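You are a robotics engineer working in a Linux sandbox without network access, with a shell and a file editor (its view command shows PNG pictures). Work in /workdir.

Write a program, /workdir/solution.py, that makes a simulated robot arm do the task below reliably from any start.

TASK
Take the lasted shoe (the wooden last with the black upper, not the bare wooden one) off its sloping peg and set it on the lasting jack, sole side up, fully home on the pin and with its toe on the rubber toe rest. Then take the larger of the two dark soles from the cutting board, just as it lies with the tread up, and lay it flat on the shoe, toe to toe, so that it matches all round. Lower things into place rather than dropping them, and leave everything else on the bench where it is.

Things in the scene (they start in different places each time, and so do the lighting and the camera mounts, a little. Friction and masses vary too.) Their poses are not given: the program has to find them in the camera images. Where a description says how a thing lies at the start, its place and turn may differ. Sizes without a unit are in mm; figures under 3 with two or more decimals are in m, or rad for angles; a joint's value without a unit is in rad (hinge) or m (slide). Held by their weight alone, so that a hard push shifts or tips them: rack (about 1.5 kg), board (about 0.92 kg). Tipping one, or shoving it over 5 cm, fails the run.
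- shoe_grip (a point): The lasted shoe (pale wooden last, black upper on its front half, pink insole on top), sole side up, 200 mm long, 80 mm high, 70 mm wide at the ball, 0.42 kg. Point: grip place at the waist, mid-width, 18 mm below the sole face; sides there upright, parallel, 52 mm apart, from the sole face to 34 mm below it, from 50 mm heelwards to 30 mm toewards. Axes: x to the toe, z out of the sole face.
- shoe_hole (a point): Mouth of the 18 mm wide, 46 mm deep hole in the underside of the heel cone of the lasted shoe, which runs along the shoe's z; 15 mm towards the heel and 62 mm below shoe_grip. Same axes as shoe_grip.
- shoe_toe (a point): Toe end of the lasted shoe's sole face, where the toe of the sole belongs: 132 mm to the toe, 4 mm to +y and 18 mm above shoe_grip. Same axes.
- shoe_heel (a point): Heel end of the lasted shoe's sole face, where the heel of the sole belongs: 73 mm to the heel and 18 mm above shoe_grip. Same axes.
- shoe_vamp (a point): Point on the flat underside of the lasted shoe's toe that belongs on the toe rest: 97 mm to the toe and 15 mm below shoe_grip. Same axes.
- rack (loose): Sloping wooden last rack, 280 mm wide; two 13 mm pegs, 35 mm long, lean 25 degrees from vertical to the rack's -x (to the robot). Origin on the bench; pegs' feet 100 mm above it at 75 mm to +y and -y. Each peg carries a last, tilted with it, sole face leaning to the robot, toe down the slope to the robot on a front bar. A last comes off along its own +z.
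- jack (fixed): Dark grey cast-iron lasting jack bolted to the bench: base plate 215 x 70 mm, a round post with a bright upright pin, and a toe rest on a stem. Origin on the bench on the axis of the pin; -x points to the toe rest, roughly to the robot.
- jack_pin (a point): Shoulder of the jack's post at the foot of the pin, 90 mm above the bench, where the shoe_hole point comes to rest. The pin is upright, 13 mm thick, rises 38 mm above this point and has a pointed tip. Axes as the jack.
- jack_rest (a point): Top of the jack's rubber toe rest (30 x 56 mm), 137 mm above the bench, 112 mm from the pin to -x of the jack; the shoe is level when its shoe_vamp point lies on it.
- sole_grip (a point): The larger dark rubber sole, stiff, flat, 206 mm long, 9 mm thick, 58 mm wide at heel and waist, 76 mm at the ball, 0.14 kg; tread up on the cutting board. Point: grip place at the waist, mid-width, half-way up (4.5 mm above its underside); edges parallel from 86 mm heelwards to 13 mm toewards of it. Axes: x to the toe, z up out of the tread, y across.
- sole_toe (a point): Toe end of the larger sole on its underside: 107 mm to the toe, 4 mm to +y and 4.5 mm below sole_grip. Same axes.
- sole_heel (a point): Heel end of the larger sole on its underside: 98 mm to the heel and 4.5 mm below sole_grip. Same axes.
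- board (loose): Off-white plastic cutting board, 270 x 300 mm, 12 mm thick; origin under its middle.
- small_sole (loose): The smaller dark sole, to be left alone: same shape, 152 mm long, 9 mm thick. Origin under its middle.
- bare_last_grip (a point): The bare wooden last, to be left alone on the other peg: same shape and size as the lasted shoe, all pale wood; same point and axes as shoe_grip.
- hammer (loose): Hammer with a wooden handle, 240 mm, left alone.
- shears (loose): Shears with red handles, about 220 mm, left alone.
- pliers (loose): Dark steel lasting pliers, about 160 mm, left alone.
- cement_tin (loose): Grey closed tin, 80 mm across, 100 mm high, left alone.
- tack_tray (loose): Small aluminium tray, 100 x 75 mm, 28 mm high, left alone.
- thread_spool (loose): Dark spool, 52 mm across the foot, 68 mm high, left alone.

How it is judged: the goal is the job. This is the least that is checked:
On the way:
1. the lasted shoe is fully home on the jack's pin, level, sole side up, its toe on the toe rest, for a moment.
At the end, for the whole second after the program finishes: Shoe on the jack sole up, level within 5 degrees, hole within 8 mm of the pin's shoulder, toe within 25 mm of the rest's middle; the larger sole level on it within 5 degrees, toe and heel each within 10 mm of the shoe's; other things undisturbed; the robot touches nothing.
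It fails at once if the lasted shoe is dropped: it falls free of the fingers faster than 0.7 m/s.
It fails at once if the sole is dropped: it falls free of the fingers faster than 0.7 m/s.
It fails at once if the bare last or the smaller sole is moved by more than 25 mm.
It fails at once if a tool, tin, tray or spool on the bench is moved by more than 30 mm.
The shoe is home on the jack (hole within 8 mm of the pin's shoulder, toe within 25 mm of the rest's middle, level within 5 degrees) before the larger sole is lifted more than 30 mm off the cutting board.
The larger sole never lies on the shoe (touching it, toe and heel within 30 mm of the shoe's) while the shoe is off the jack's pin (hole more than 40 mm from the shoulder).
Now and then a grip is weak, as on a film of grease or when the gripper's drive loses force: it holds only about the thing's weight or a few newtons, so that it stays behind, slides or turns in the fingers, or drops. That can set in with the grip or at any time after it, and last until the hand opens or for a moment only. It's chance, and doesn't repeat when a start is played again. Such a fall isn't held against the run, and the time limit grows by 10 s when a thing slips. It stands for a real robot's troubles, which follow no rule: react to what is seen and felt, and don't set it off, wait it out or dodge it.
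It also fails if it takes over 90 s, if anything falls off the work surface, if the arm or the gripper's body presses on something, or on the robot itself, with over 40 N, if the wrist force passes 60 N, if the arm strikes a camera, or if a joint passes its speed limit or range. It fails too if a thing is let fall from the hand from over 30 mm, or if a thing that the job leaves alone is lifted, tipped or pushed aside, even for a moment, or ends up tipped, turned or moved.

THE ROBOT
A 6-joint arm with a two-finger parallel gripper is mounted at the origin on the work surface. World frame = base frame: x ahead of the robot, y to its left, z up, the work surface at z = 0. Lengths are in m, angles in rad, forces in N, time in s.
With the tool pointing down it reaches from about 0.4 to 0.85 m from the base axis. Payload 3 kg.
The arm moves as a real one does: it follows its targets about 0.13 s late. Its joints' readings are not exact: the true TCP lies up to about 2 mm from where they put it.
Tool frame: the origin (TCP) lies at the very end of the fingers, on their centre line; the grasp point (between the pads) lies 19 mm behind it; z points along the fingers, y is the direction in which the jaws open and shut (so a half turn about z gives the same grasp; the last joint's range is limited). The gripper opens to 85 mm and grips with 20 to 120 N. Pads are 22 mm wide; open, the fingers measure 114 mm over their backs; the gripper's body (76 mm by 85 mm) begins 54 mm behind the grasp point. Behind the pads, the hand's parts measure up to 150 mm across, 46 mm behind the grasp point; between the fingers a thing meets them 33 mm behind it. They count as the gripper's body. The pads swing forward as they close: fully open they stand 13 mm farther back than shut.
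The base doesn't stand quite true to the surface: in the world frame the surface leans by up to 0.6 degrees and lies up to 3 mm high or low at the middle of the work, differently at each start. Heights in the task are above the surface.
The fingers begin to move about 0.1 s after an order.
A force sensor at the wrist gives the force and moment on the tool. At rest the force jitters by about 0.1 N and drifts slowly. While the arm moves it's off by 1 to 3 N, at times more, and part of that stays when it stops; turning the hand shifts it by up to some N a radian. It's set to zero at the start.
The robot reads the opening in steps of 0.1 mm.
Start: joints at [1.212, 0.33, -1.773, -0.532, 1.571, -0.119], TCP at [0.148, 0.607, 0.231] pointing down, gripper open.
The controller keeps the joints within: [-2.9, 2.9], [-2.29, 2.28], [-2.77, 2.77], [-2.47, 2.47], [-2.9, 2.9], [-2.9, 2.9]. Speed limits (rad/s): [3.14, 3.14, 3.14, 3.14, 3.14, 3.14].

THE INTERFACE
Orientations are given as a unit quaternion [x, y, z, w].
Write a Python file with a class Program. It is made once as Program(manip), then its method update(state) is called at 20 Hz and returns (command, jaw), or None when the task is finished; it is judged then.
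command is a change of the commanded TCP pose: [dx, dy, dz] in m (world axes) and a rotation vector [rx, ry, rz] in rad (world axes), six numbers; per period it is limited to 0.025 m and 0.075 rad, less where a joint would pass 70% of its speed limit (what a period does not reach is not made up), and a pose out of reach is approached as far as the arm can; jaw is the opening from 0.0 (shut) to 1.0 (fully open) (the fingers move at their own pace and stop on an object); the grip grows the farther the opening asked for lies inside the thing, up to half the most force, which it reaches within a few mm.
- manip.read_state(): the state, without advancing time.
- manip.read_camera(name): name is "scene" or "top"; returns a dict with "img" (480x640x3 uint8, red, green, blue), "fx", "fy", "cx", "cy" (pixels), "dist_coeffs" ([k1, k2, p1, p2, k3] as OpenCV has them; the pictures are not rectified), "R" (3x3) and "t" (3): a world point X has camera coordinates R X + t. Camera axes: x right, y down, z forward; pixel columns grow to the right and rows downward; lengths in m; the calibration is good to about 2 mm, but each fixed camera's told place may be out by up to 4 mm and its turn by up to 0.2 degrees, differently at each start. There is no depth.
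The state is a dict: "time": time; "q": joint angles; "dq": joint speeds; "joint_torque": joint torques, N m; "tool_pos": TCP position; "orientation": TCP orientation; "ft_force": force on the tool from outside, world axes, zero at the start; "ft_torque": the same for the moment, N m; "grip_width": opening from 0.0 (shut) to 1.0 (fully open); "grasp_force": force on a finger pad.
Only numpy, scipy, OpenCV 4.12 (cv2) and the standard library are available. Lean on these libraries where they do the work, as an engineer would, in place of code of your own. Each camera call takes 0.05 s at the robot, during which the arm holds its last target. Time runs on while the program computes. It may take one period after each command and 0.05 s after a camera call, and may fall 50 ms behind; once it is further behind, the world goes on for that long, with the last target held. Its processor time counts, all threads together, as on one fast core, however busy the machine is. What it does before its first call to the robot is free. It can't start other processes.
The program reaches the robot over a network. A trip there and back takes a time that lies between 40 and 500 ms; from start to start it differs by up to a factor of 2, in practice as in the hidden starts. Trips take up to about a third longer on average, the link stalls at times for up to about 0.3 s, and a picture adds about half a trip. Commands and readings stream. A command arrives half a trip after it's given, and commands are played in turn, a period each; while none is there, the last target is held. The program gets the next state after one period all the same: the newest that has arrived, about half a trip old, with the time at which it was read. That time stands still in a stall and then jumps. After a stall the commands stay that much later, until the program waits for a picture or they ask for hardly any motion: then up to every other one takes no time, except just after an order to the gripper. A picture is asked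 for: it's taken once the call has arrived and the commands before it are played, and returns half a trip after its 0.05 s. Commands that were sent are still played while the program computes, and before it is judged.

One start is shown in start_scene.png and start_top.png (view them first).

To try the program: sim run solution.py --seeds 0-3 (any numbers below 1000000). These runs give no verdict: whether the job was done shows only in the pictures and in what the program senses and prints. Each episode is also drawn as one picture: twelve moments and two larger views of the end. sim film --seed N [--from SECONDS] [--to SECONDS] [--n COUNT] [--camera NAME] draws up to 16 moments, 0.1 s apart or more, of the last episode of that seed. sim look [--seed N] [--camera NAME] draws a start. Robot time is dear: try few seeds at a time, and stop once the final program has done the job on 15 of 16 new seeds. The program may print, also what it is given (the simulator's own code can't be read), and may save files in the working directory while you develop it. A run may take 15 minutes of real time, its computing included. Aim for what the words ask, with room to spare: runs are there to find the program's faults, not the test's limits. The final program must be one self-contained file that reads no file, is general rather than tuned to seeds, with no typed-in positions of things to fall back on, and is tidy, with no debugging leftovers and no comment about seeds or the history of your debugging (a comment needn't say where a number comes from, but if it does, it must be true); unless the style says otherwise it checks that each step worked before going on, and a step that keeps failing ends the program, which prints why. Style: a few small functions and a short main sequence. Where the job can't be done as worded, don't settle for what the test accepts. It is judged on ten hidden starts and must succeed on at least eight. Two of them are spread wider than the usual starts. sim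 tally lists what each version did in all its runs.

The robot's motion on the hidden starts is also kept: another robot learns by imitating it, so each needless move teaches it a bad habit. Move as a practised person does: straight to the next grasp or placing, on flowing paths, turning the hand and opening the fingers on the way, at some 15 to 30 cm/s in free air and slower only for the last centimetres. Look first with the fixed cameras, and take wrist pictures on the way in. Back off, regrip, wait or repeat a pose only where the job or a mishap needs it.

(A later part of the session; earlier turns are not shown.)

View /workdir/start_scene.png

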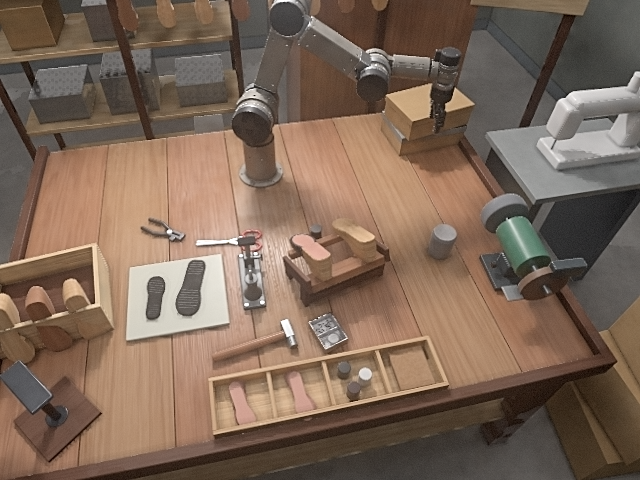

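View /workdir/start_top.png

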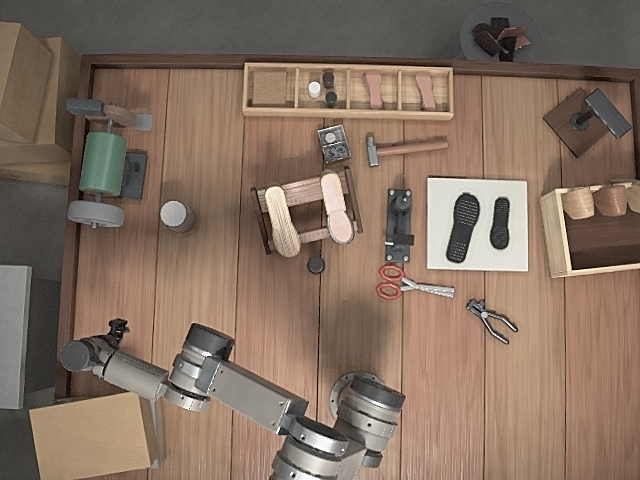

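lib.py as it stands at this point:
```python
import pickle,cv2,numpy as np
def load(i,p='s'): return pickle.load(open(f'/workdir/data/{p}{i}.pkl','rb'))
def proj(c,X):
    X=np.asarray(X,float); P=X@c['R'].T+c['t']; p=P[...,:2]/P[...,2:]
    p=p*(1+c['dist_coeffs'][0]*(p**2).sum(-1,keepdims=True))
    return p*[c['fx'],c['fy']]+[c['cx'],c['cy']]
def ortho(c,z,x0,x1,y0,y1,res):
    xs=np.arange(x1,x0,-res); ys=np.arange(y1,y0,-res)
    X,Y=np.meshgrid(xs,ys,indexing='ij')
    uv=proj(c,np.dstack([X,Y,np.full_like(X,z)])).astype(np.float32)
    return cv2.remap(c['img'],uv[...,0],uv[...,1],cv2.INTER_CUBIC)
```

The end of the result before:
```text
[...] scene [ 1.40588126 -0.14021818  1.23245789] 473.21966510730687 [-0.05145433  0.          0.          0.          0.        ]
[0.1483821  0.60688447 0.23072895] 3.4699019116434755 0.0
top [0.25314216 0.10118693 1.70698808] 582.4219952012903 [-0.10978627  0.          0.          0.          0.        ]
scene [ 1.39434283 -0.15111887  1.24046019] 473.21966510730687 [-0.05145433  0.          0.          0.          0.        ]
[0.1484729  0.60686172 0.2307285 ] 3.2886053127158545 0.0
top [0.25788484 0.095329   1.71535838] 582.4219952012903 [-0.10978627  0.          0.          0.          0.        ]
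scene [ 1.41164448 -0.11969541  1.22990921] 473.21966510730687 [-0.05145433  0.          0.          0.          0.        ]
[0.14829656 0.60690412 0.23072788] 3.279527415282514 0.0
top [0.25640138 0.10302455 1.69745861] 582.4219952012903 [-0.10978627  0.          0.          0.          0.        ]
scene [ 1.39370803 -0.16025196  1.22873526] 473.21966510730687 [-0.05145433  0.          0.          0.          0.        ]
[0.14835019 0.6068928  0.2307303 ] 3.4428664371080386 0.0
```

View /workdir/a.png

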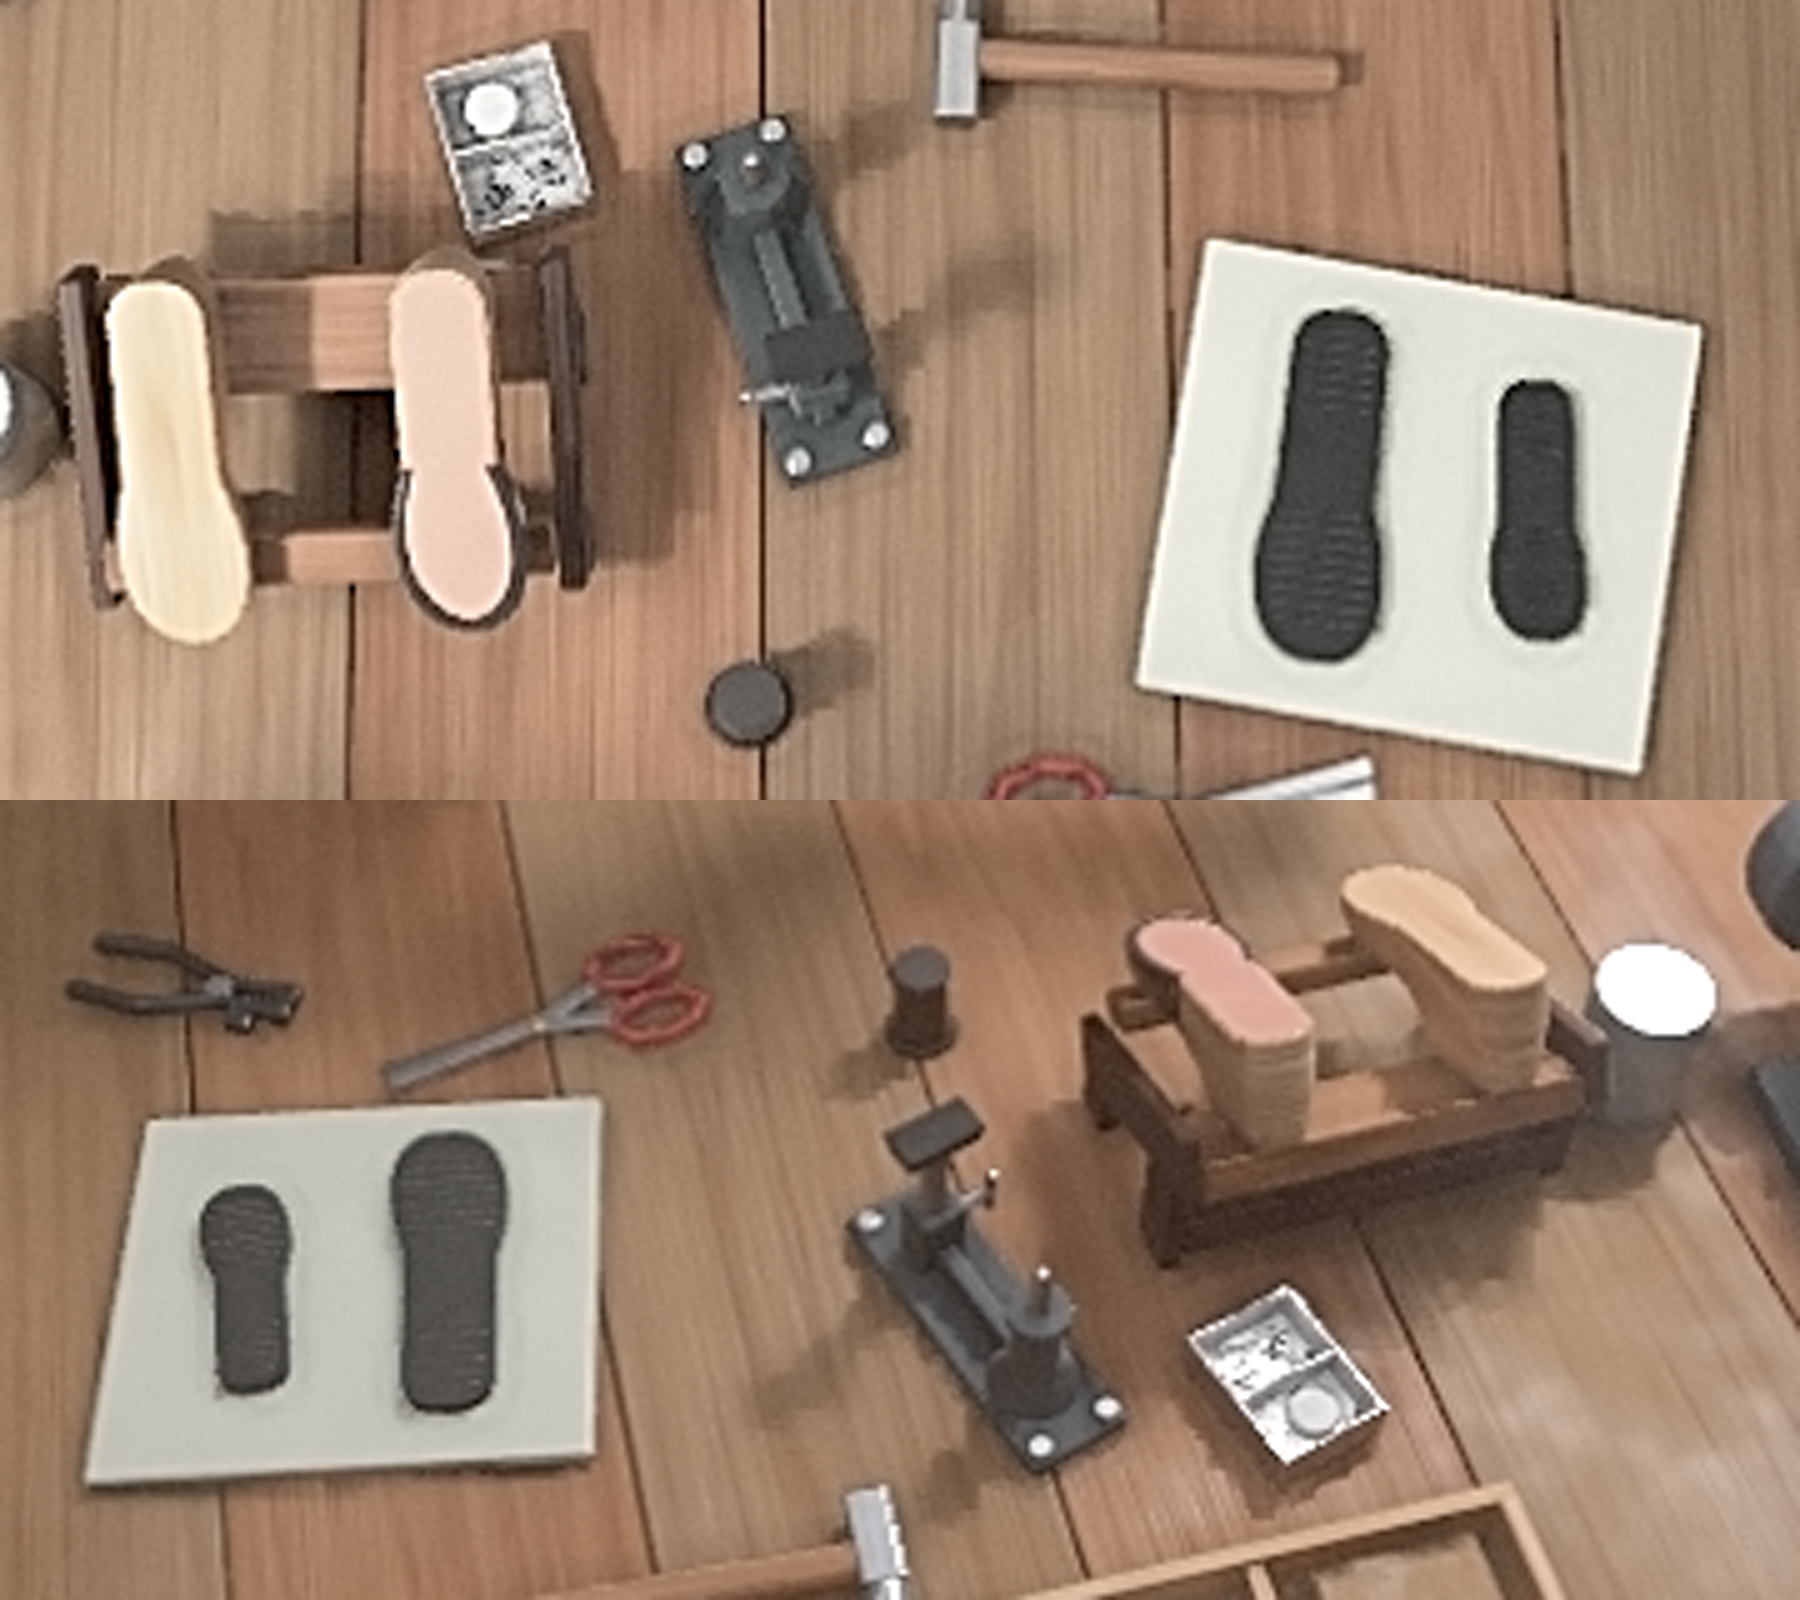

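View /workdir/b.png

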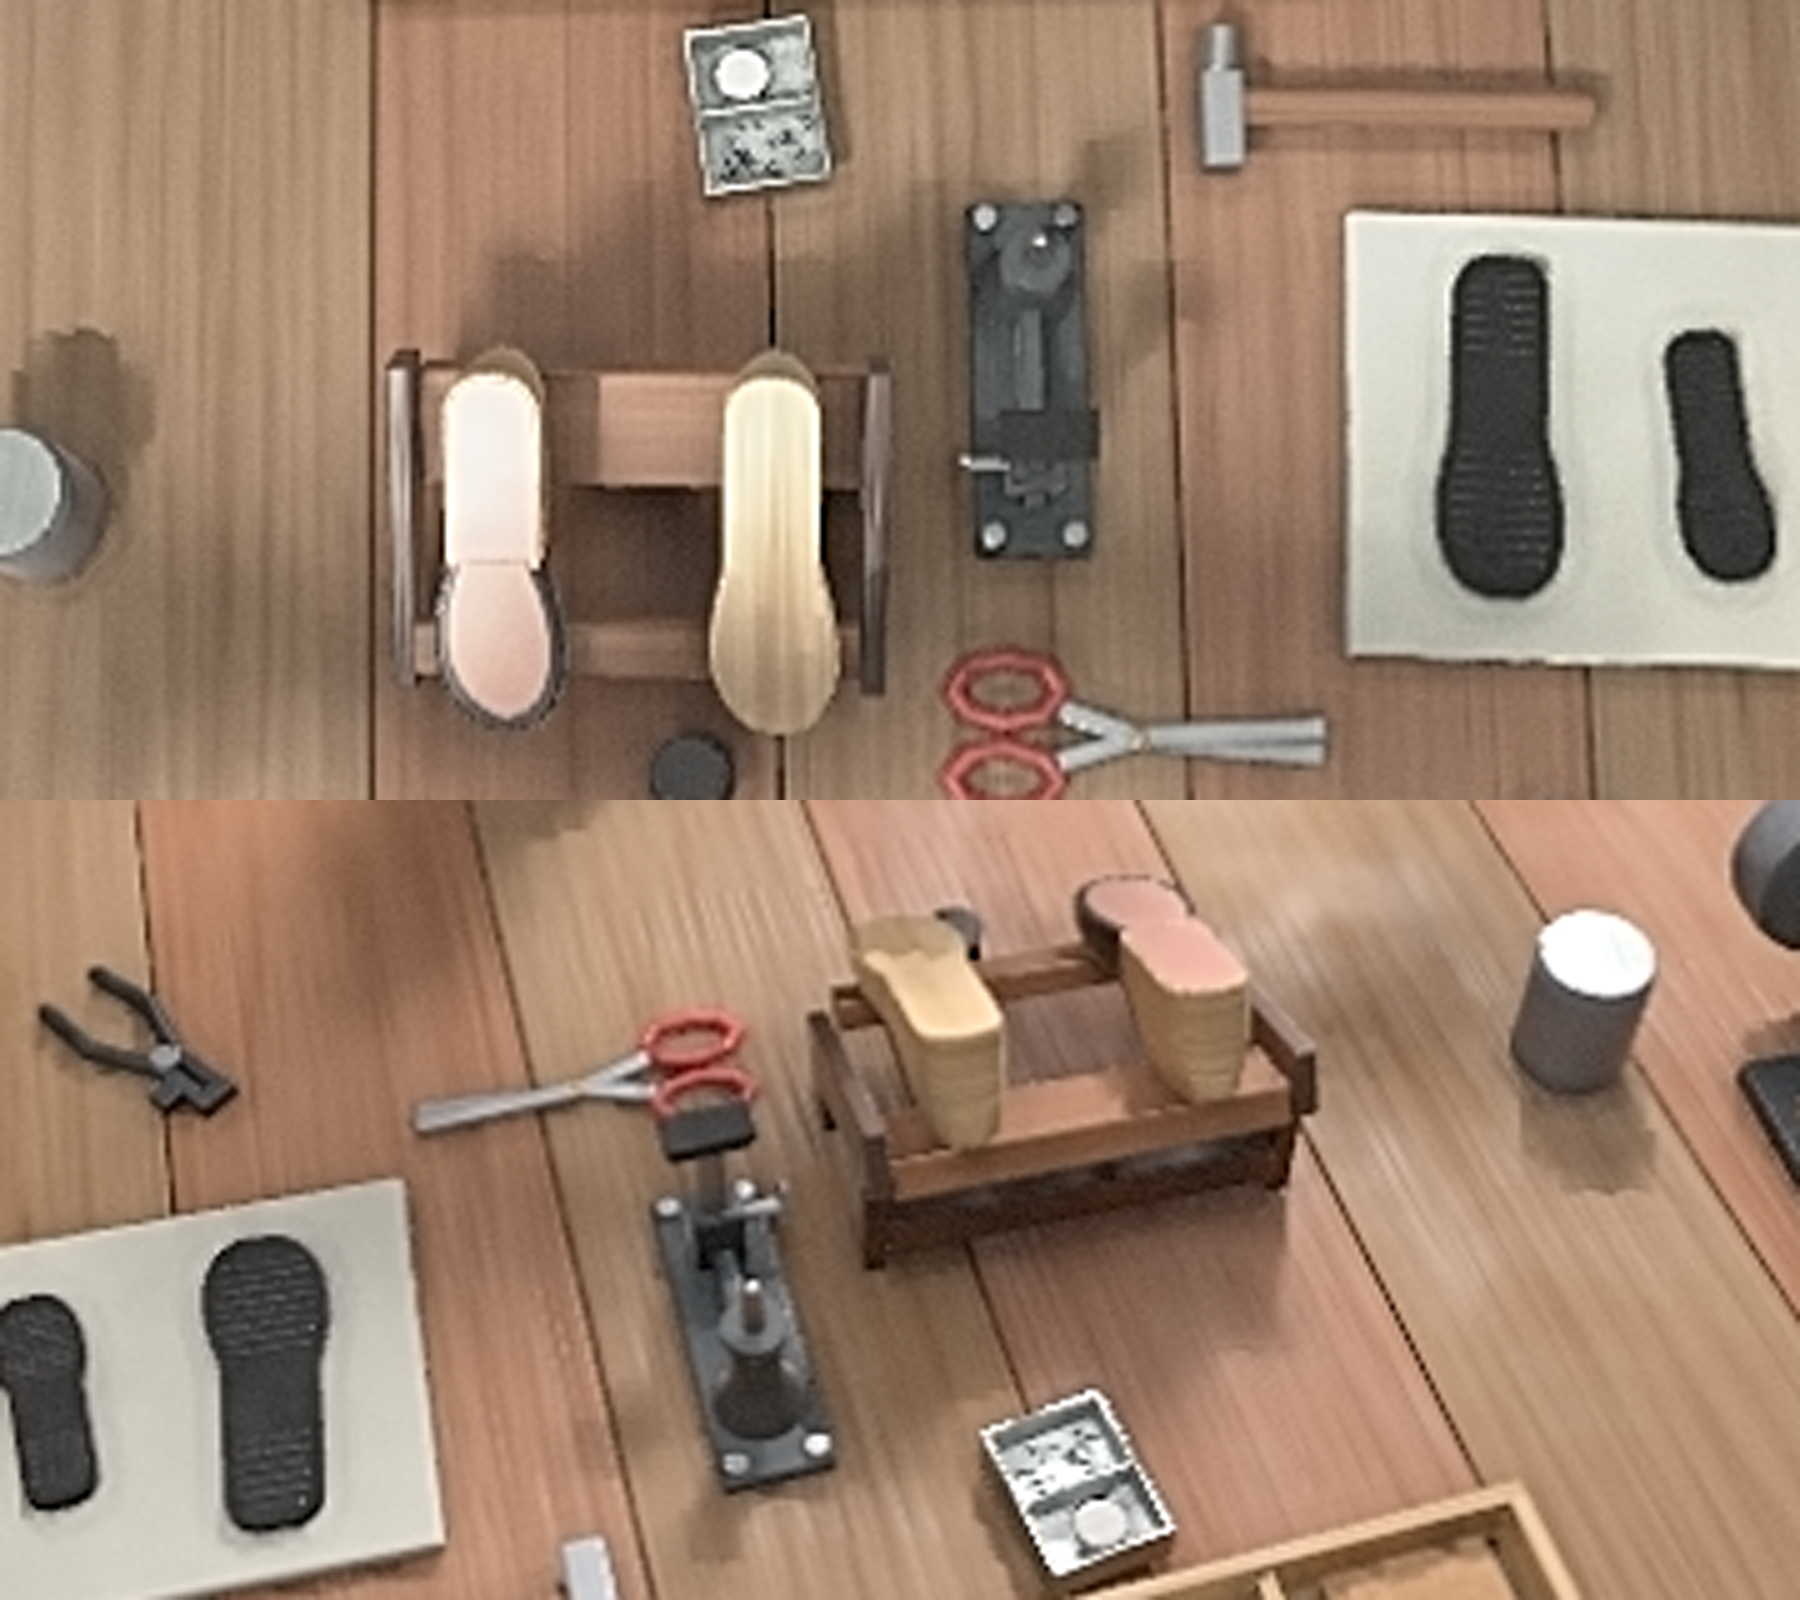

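```bash
cd /workdir; cat > avg.py <<'E'
from lib import *
from scipy.spatial.transform import Rotation as Rot
from scipy.optimize import minimize
import time
RES=.004; X0,X1,Y0,Y1=.3,.95,-.7,.7
def grid(c,F,z):
    X,Y=np.meshgrid(np.arange(X0,X1,RES),np.arange(Y0,Y1,RES))
    uv=proj(c,np.dstack([X,Y,np.full_like(X,z)])).astype(np.float32)
    return cv2.remap(F,uv[...,0],uv[...,1],cv2.INTER_LINEAR)
def search(c,F,z,poly,yaws):
    G=grid(c,F,z); best=(-9,)
    for a in yaws:
        p=poly@np.array([[np.cos(a),np.sin(a)],[-np.sin(a),np.cos(a)]])/RES+45
        m=cv2.fillPoly(np.zeros((91,91),np.uint8),[np.int32(p*16)],1,shift=4)
        r=cv2.dilate(m,np.ones((5,5)))-m
        k=(m/m.sum()-r/r.sum()).astype(np.float32)
        s=cv2.filter2D(G,-1,k); _,v,_,l=cv2.minMaxLoc(s)
        if v>best[0]: best=(v,X0+l[0]*RES,Y0+l[1]*RES,a)
    return best
def sym(h): 
    h=np.array(h,float); return np.vstack([h,h[::-1]*[1,-1]])/1000
last=sym([(-70,10),(-58,25),(35,26),(80,33),(110,26),(126,8)])
sole=sym([(-98,12),(-86,29),(13,29),(55,38),(90,30),(107,10)])
plate=sym([(-170,35),(45,35)])
def feats(img):
    r,g,b=np.moveaxis(img.astype(np.float32)+8,2,0)
    return dict(pink=np.log(b)+2*np.log(np.minimum(b/g,1)),grey=np.clip(np.log(b/r),-.35,0)-.15*np.log(g),dark=-np.log(g))
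def view(c,R,t,xr,yr,z=0,res=.0005):
    X,Y=np.meshgrid(np.arange(*xr,res),np.arange(yr[1],yr[0],-res))
    uv=proj(c,np.dstack([X,Y,np.full_like(X,z)])@R.T+t).astype(np.float32)
    return cv2.remap(c['img'],uv[...,0],uv[...,1],cv2.INTER_CUBIC)
if __name__=='__main__':
  rows=[];P={}
  for i in range(20):
    c=load(i)['top'];f=feats(c['img']);t=time.time()
    a=search(c,f['pink'],.155,last,np.pi+np.radians(np.arange(-60,61,4)))
    b=search(c,f['grey'],.012,plate,np.radians(np.arange(-60,61,4)))
    s=search(c,f['dark'],.02,sole,np.radians(np.arange(0,360,4)))
    print(i,np.round(a,2),np.round(b,2),np.round(s,2),round(time.time()-t,2)); P[i]=(a,b,s)
    rows.append(np.vstack([view(c,Rot.from_euler('z',p[3]).as_matrix(),[p[1],p[2],z],(x,x+.26),(-.05,.05),res=.001) for p,z,x in((a,.155,-.1),(b,.012,-.19),(s,.02,-.125))]))
  pickle.dump(P,open('coarse.pk','wb'))
  cv2.imwrite('a.png',np.vstack([np.hstack(rows[i:i+5]) for i in range(0,20,5)])[...,::-1])
E
python3 avg.py
```

View /workdir/a.png

```text
0 [1.23 0.54 0.44 3.28] [0.31 0.69 0.12 0.28] [ 1.    0.52 -0.21  3.  ] 0.46
1 [1.19 0.49 0.13 3.14] [ 0.29  0.64 -0.02  0.  ] [ 1.07  0.55 -0.3   3.07] 0.49
2 [1.07 0.6  0.16 3.21] [0.29 0.58 0.01 0.07] [ 1.03  0.58 -0.19  3.21] 0.47
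3 [0.89 0.58 0.32 3.56] [ 0.3   0.55 -0.03  0.49] [ 1.02  0.58 -0.26  3.28] 0.46
4 [0.98 0.6  0.26 3.49] [0.29 0.54 0.06 0.63] [ 1.06  0.58 -0.2   3.35] 0.53
5 [1.02 0.54 0.28 3.63] [0.28 0.68 0.12 0.63] [ 1.07  0.52 -0.25  3.42] 0.49
6 [0.82 0.48 0.41 3.56] [ 0.24  0.61 -0.08  0.21] [ 0.82  0.56 -0.32  3.21] 0.51
7 [0.77 0.51 0.3  3.42] [ 0.3   0.7  -0.01  0.21] [ 1.01  0.5  -0.35  5.86] 0.47
8 [1.16 0.56 0.23 3.7 ] [ 0.29  0.56 -0.08  0.14] [ 1.02  0.52 -0.29  6.  ] 0.47
9 [0.89 0.55 0.22 3.7 ] [ 0.3   0.55 -0.04  0.  ] [ 0.99  0.5  -0.38  6.07] 0.45
10 [1.13 0.59 0.33 3.  ] [ 0.28  0.64 -0.05  0.07] [ 1.    0.5  -0.22  3.07] 0.44
11 [1.05 0.46 0.32 3.35] [ 0.31  0.54 -0.06 -0.07] [ 1.02  0.48 -0.39  0.21] 0.46
12 [0.96 0.55 0.32 3.42] [ 0.3   0.62 -0.09  0.14] [ 0.98  0.46 -0.42  0.21] 0.42
13 [0.76 0.58 0.15 3.14] [ 0.26  0.56 -0.03  0.28] [ 0.83  0.54 -0.3   0.21] 0.41
14 [0.93 0.43 0.39 3.77] [ 0.3   0.57  0.01 -0.07] [ 0.82  0.61 -0.32  3.63] 0.4
15 [0.66 0.58 0.4  3.42] [0.23 0.54 0.01 0.21] [ 0.72  0.62 -0.31  3.21] 0.42
16 [0.92 0.41 0.45 3.63] [0.29 0.6  0.03 0.63] [ 1.06  0.58 -0.31  3.28] 0.45
17 [0.77 0.56 0.22 3.49] [0.26 0.56 0.01 0.56] [ 0.82  0.43 -0.4   6.14] 0.44
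18 [0.93 0.56 0.31 3.35] [ 0.27  0.64 -0.06  0.14] [ 1.07  0.5  -0.4   3.49] 0.42
19 [0.66 0.45 0.43 3.49] [ 0.29  0.7  -0.03 -0.21] [ 0.87  0.42 -0.38  2.72] 0.46
```

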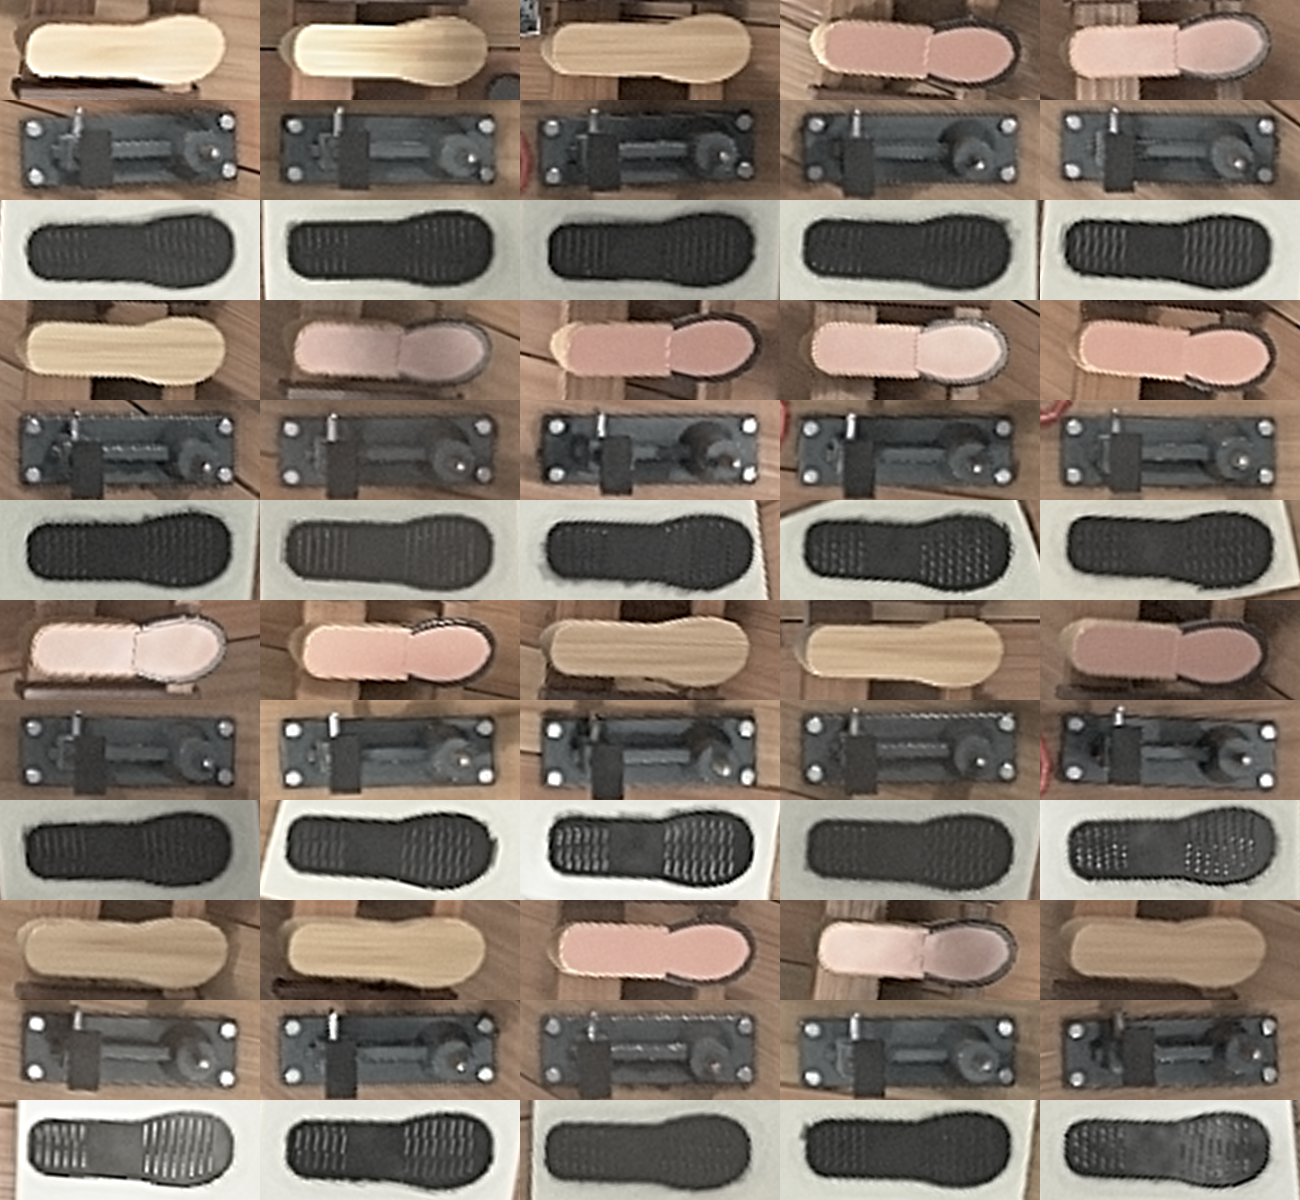

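```bash
cd /workdir; cat > avg2.py <<'E'
from avg import *
ins=np.array([(-69,0),(-66,14),(-57,23),(38,24),(40,18),(60,25),(80,28),(105,24),(122,4),(105,-18),(80,-25),(60,-24),(40,-18),(38,-24),(-57,-23),(-66,-14)])/1000
P=pickle.load(open('coarse.pk','rb'))
def pink(img):
    r,g,b=np.moveaxis(img.astype(np.float32)+8,2,0)
    return .5*np.log(r)+3*np.log(np.minimum(b/g,.95))
tilt=Rot.from_euler('y',25,degrees=True)
def shoeRt(p):
    R=(Rot.from_euler('z',p[3])*tilt).as_matrix(); return R,np.array([p[0],p[1],p[2]])
def ecc(ims,it=3):
    ref=np.mean(ims,0).astype(np.float32)
    for _ in range(it):
        out=[];W=[]
        for im in ims:
            w=np.eye(2,3,dtype=np.float32)
            _,w=cv2.findTransformECC(ref[...,2].copy(),im[...,2].astype(np.float32),w,cv2.MOTION_EUCLIDEAN,(3,100,1e-5),None,5)
            out.append(cv2.warpAffine(im,w,im.shape[1::-1],flags=cv2.INTER_LINEAR|cv2.WARP_INVERSE_MAP,borderMode=cv2.BORDER_REPLICATE));W.append(w)
        ref=np.mean(out,0).astype(np.float32)
    return ref,out,W
def ticks(im,xr,yr,s=3):
    im=cv2.resize(np.uint8(np.clip(im,0,255)),None,fx=s,fy=s,interpolation=cv2.INTER_CUBIC)[...,::-1].copy()
    for x in range(-200,200,10):
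        for y in range(-50,51,10):
            u=int((x/1000-xr[0])/.0005*s+s/2);v=int((yr[1]-y/1000)/.0005*s+s/2)
            cv2.circle(im,(u,v),3 if x%50==0 and y==0 else 1,(0,255,0),-1)
    return im
if __name__=='__main__':
  A=[];B=[];C=[];yr=(-.05,.05)
  for i in range(20):
    c=load(i)['top']
    a=search(c,pink(c['img']),.166,ins,np.pi+np.radians(np.arange(-60,61,4)));print(i,np.round(a,2))
    P[i]=(a,)+P[i][1:]
    A.append(view(c,*shoeRt([a[1],a[2],.166,a[3]]),(-.1,.16),yr))
    p=P[i][1];B.append(view(c,Rot.from_euler('z',p[3]).as_matrix(),[p[1],p[2],.015],(-.19,.07),yr))
    p=P[i][2];C.append(view(c,Rot.from_euler('z',p[3]).as_matrix(),[p[1],p[2],.018],(-.125,.135),yr))
  pickle.dump(P,open('coarse.pk','wb'))
  cv2.imwrite('a.png',np.vstack([ticks(ecc(L)[0],(x,0),yr)[:,:1560] for L,x in ((A,-.1),(B,-.19),(C,-.125))]))
E
python3 avg2.py
```

View /workdir/a.png

```text
0 [0.62 0.54 0.29 3.28]
1 [0.64 0.49 0.28 3.14]
2 [0.71 0.59 0.3  3.28]
3 [0.6  0.57 0.32 3.49]
4 [0.6  0.59 0.26 3.49]
5 [0.59 0.48 0.42 3.63]
6 [0.54 0.47 0.4  3.49]
7 [0.55 0.5  0.3  3.42]
8 [0.68 0.55 0.23 3.63]
9 [0.6  0.54 0.22 3.56]
10 [0.62 0.59 0.33 3.  ]
11 [0.71 0.45 0.32 3.35]
12 [0.68 0.58 0.17 3.35]
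13 [0.57 0.59 0.3  3.14]
14 [0.53 0.43 0.38 3.63]
15 [0.46 0.6  0.25 3.28]
16 [0.56 0.47 0.31 3.56]
17 [0.52 0.56 0.22 3.49]
18 [0.67 0.55 0.3  3.28]
19 [0.48 0.48 0.28 3.42]
```

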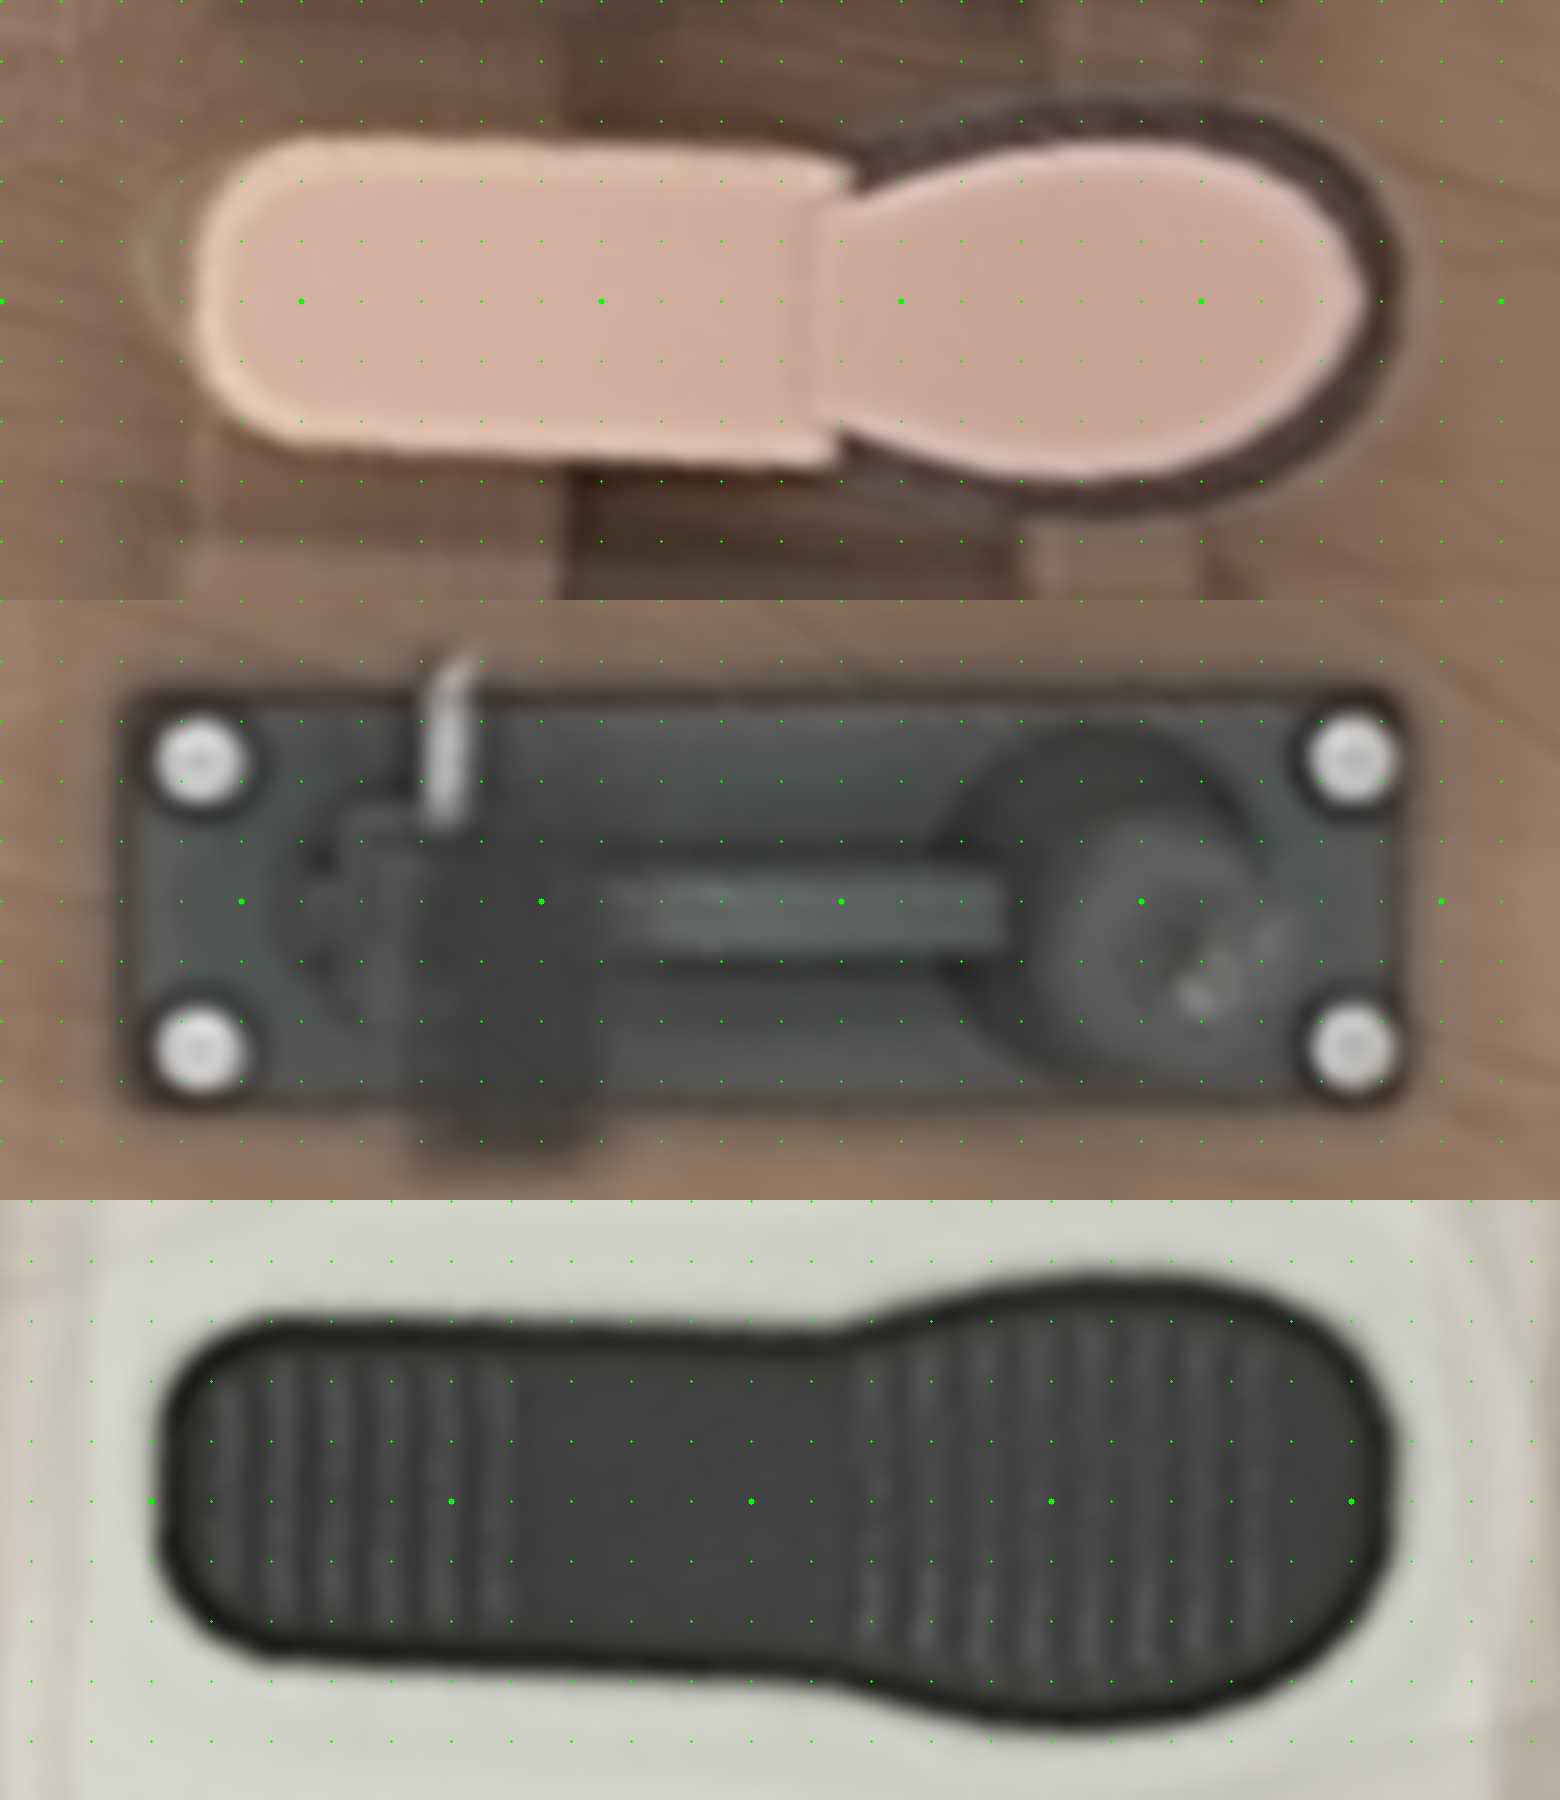

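```bash
cd /workdir; cat > jk.py <<'E'
from avg2 import *
from scipy.optimize import least_squares
from scipy.ndimage import map_coordinates as mc
B=np.array([(.096,.024,0),(.096,-.024,0),(-.096,.024,0),(-.096,-.024,0)])
def spots(c,X,r=4):
    F=c['img'][...,2].astype(np.float32); F=cv2.GaussianBlur(F,(0,0),1.3)-cv2.GaussianBlur(F,(0,0),3)
    o=np.arange(-r,r+.01,.1); out=[]
    for u,v in proj(c,X):
        V,U=np.meshgrid(v+o,u+o,indexing='ij'); s=mc(F,[V,U],order=3); k=s.argmax(); out.append((U.flat[k],V.flat[k],s.max()))
    return np.array(out)
def pl(p): return B@Rot.from_euler('z',p[3]).as_matrix().T+p[:3]
V=[];W=[];Z=[];S=[]
for i in range(20):
    d=load(i);p=P[i][1]; p0=np.array([p[1]-.061*np.cos(p[3]),p[2]-.061*np.sin(p[3]),.016,p[3]])
    o={n:spots(d[n],pl(p0)) for n in('top','scene')}
    def res(p):
        return np.concatenate([((proj(d[n],pl(p))+p[4+2*k:6+2*k]-o[n][:,:2])*(o[n][:,2:]>12)/.2).ravel() for k,n in enumerate(o)]+[p[4:]/1])
    r=least_squares(res,np.r_[p0,0,0,0,0],loss='cauchy'); p=r.x
    print(i,np.round(p[:3]*1000,1),np.round(p[4:],2),np.round(np.abs(r.fun[:16]).reshape(8,2).max(1)*.2,1)); Z.append(p[2])
    R=Rot.from_euler('z',p[3]).as_matrix()
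    cs=[]
    for k,n in enumerate(o):
        c=dict(d[n]);c['cx']+=p[4+2*k];c['cy']+=p[5+2*k];cs.append(c)
    S.append((cs,R,p[:3]))
print(np.mean(Z),np.std(Z))
out=[]
for k in (0,1):
  row=[]
  for z in (.074,.1,.121):
    xr=(0.01,.1) if z<.12 else (-.1,-.01)
    im=np.mean([view(cs[k],R,t,xr,(-.05,.05),z) for cs,R,t in S],0); row.append(ticks(im*1.6,xr,(-.05,.05))[:,:540])
  out.append(np.hstack(row))
cv2.imwrite('a.png',np.vstack(out))
E
python3 jk.py
```

View /workdir/a.png

```text
0 [627.4 108.2  19.8] [-0.22 -0.53 -0.13 -0.16] [0.1 0.  0.1 0.1 1.9 2.3 4.9 2.2]
1 [584.6 -30.   12.9] [-2.27  1.67 -0.05 -0.2 ] [0.  0.2 0.1 0.1 0.1 0.1 0.2 0.1]
2 [502.1   8.4   6.5] [ 0.58 -4.32  1.34 -0.05] [0.7 0.1 0.1 0.2 0.7 0.  1.1 0.1]
3 [499.9 -52.3  13.9] [ 0.39 -0.04  0.32 -0.02] [0.1 0.1 0.1 0.5 0.  0.1 5.  0.3]
4 [492.5  23.   16.9] [ 0.37 -0.01  0.19 -1.08] [0.2 0.1 0.  0.1 0.  0.1 2.  0. ]
5 [625.9  80.2  14.1] [-0.18 -0.04 -0.33 -0.34] [0.  0.2 0.3 0.1 0.  0.1 0.9 0.5]
6 [547.2 -92.9  16.1] [ 0.32  0.42  0.66 -0.2 ] [0.  0.4 0.  0.1 0.1 0.1 0.6 0.1]
7 [632.5 -21.4  11.2] [ 0.74 -2.54  0.65 -0.46] [0.1 0.1 0.2 0.1 0.1 0.  0.  0.1]
8 [499.  -86.4  15. ] [0.   0.81 0.05 0.75] [0.2 0.  0.1 0.1 0.1 0.1 4.5 0.1]
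9 [486.4 -35.4   9.9] [ 0.44 -0.36  0.62 -2.75] [0.1 0.  0.  0.1 0.6 0.1 0.9 0.2]
10 [584.8 -50.9  12.1] [ 0.82  0.71  0.6  -0.38] [0.1 0.1 0.1 0.1 0.1 0.2 0.4 0.1]
11 [478.  -58.9  11.8] [-0.18 -0.25 -0.28 -0.02] [0.1 0.  0.  0.  0.3 0.2 0.4 0.1]
12 [ 556.3 -100.6   11.4] [-0.23 -0.35 -0.5   0.06] [0.  0.1 0.1 0.1 0.1 0.3 5.3 0.3]
13 [499.7 -41.8  13.2] [-0.17 -0.76 -0.09 -0.62] [0.  0.2 0.2 0.  0.1 0.  3.5 0.2]
14 [512.1  10.5  15.4] [ 0.11 -0.07  0.14  0.12] [0.  0.1 0.1 0.  0.2 0.1 2.9 0. ]
15 [482.6  -1.3   8.8] [-0.09 -0.15  0.14 -0.19] [0.  0.1 0.  0.1 0.3 0.  5.6 0.1]
16 [553.8  -3.4  16.5] [ 0.29 -0.01  0.23  0.12] [0.1 0.1 0.1 0.1 2.4 2.8 2.9 2.4]
17 [509.4 -25.8   6.2] [-0.61  0.33 -0.77  0.38] [0.1 0.4 0.  0.1 0.  0.2 2.8 0.1]
18 [576.8 -65.9  12.3] [ 0.32 -0.77  0.43  0.17] [0.2 0.3 0.1 0.1 0.1 0.2 0.3 0.1]
19 [631.2 -24.3   5.6] [-0.48 -4.27 -0.74 -0.37] [0.6 0.1 0.1 0.  0.3 0.2 0.1 0.1]
0.012484981445172716 0.003657225909975567
```

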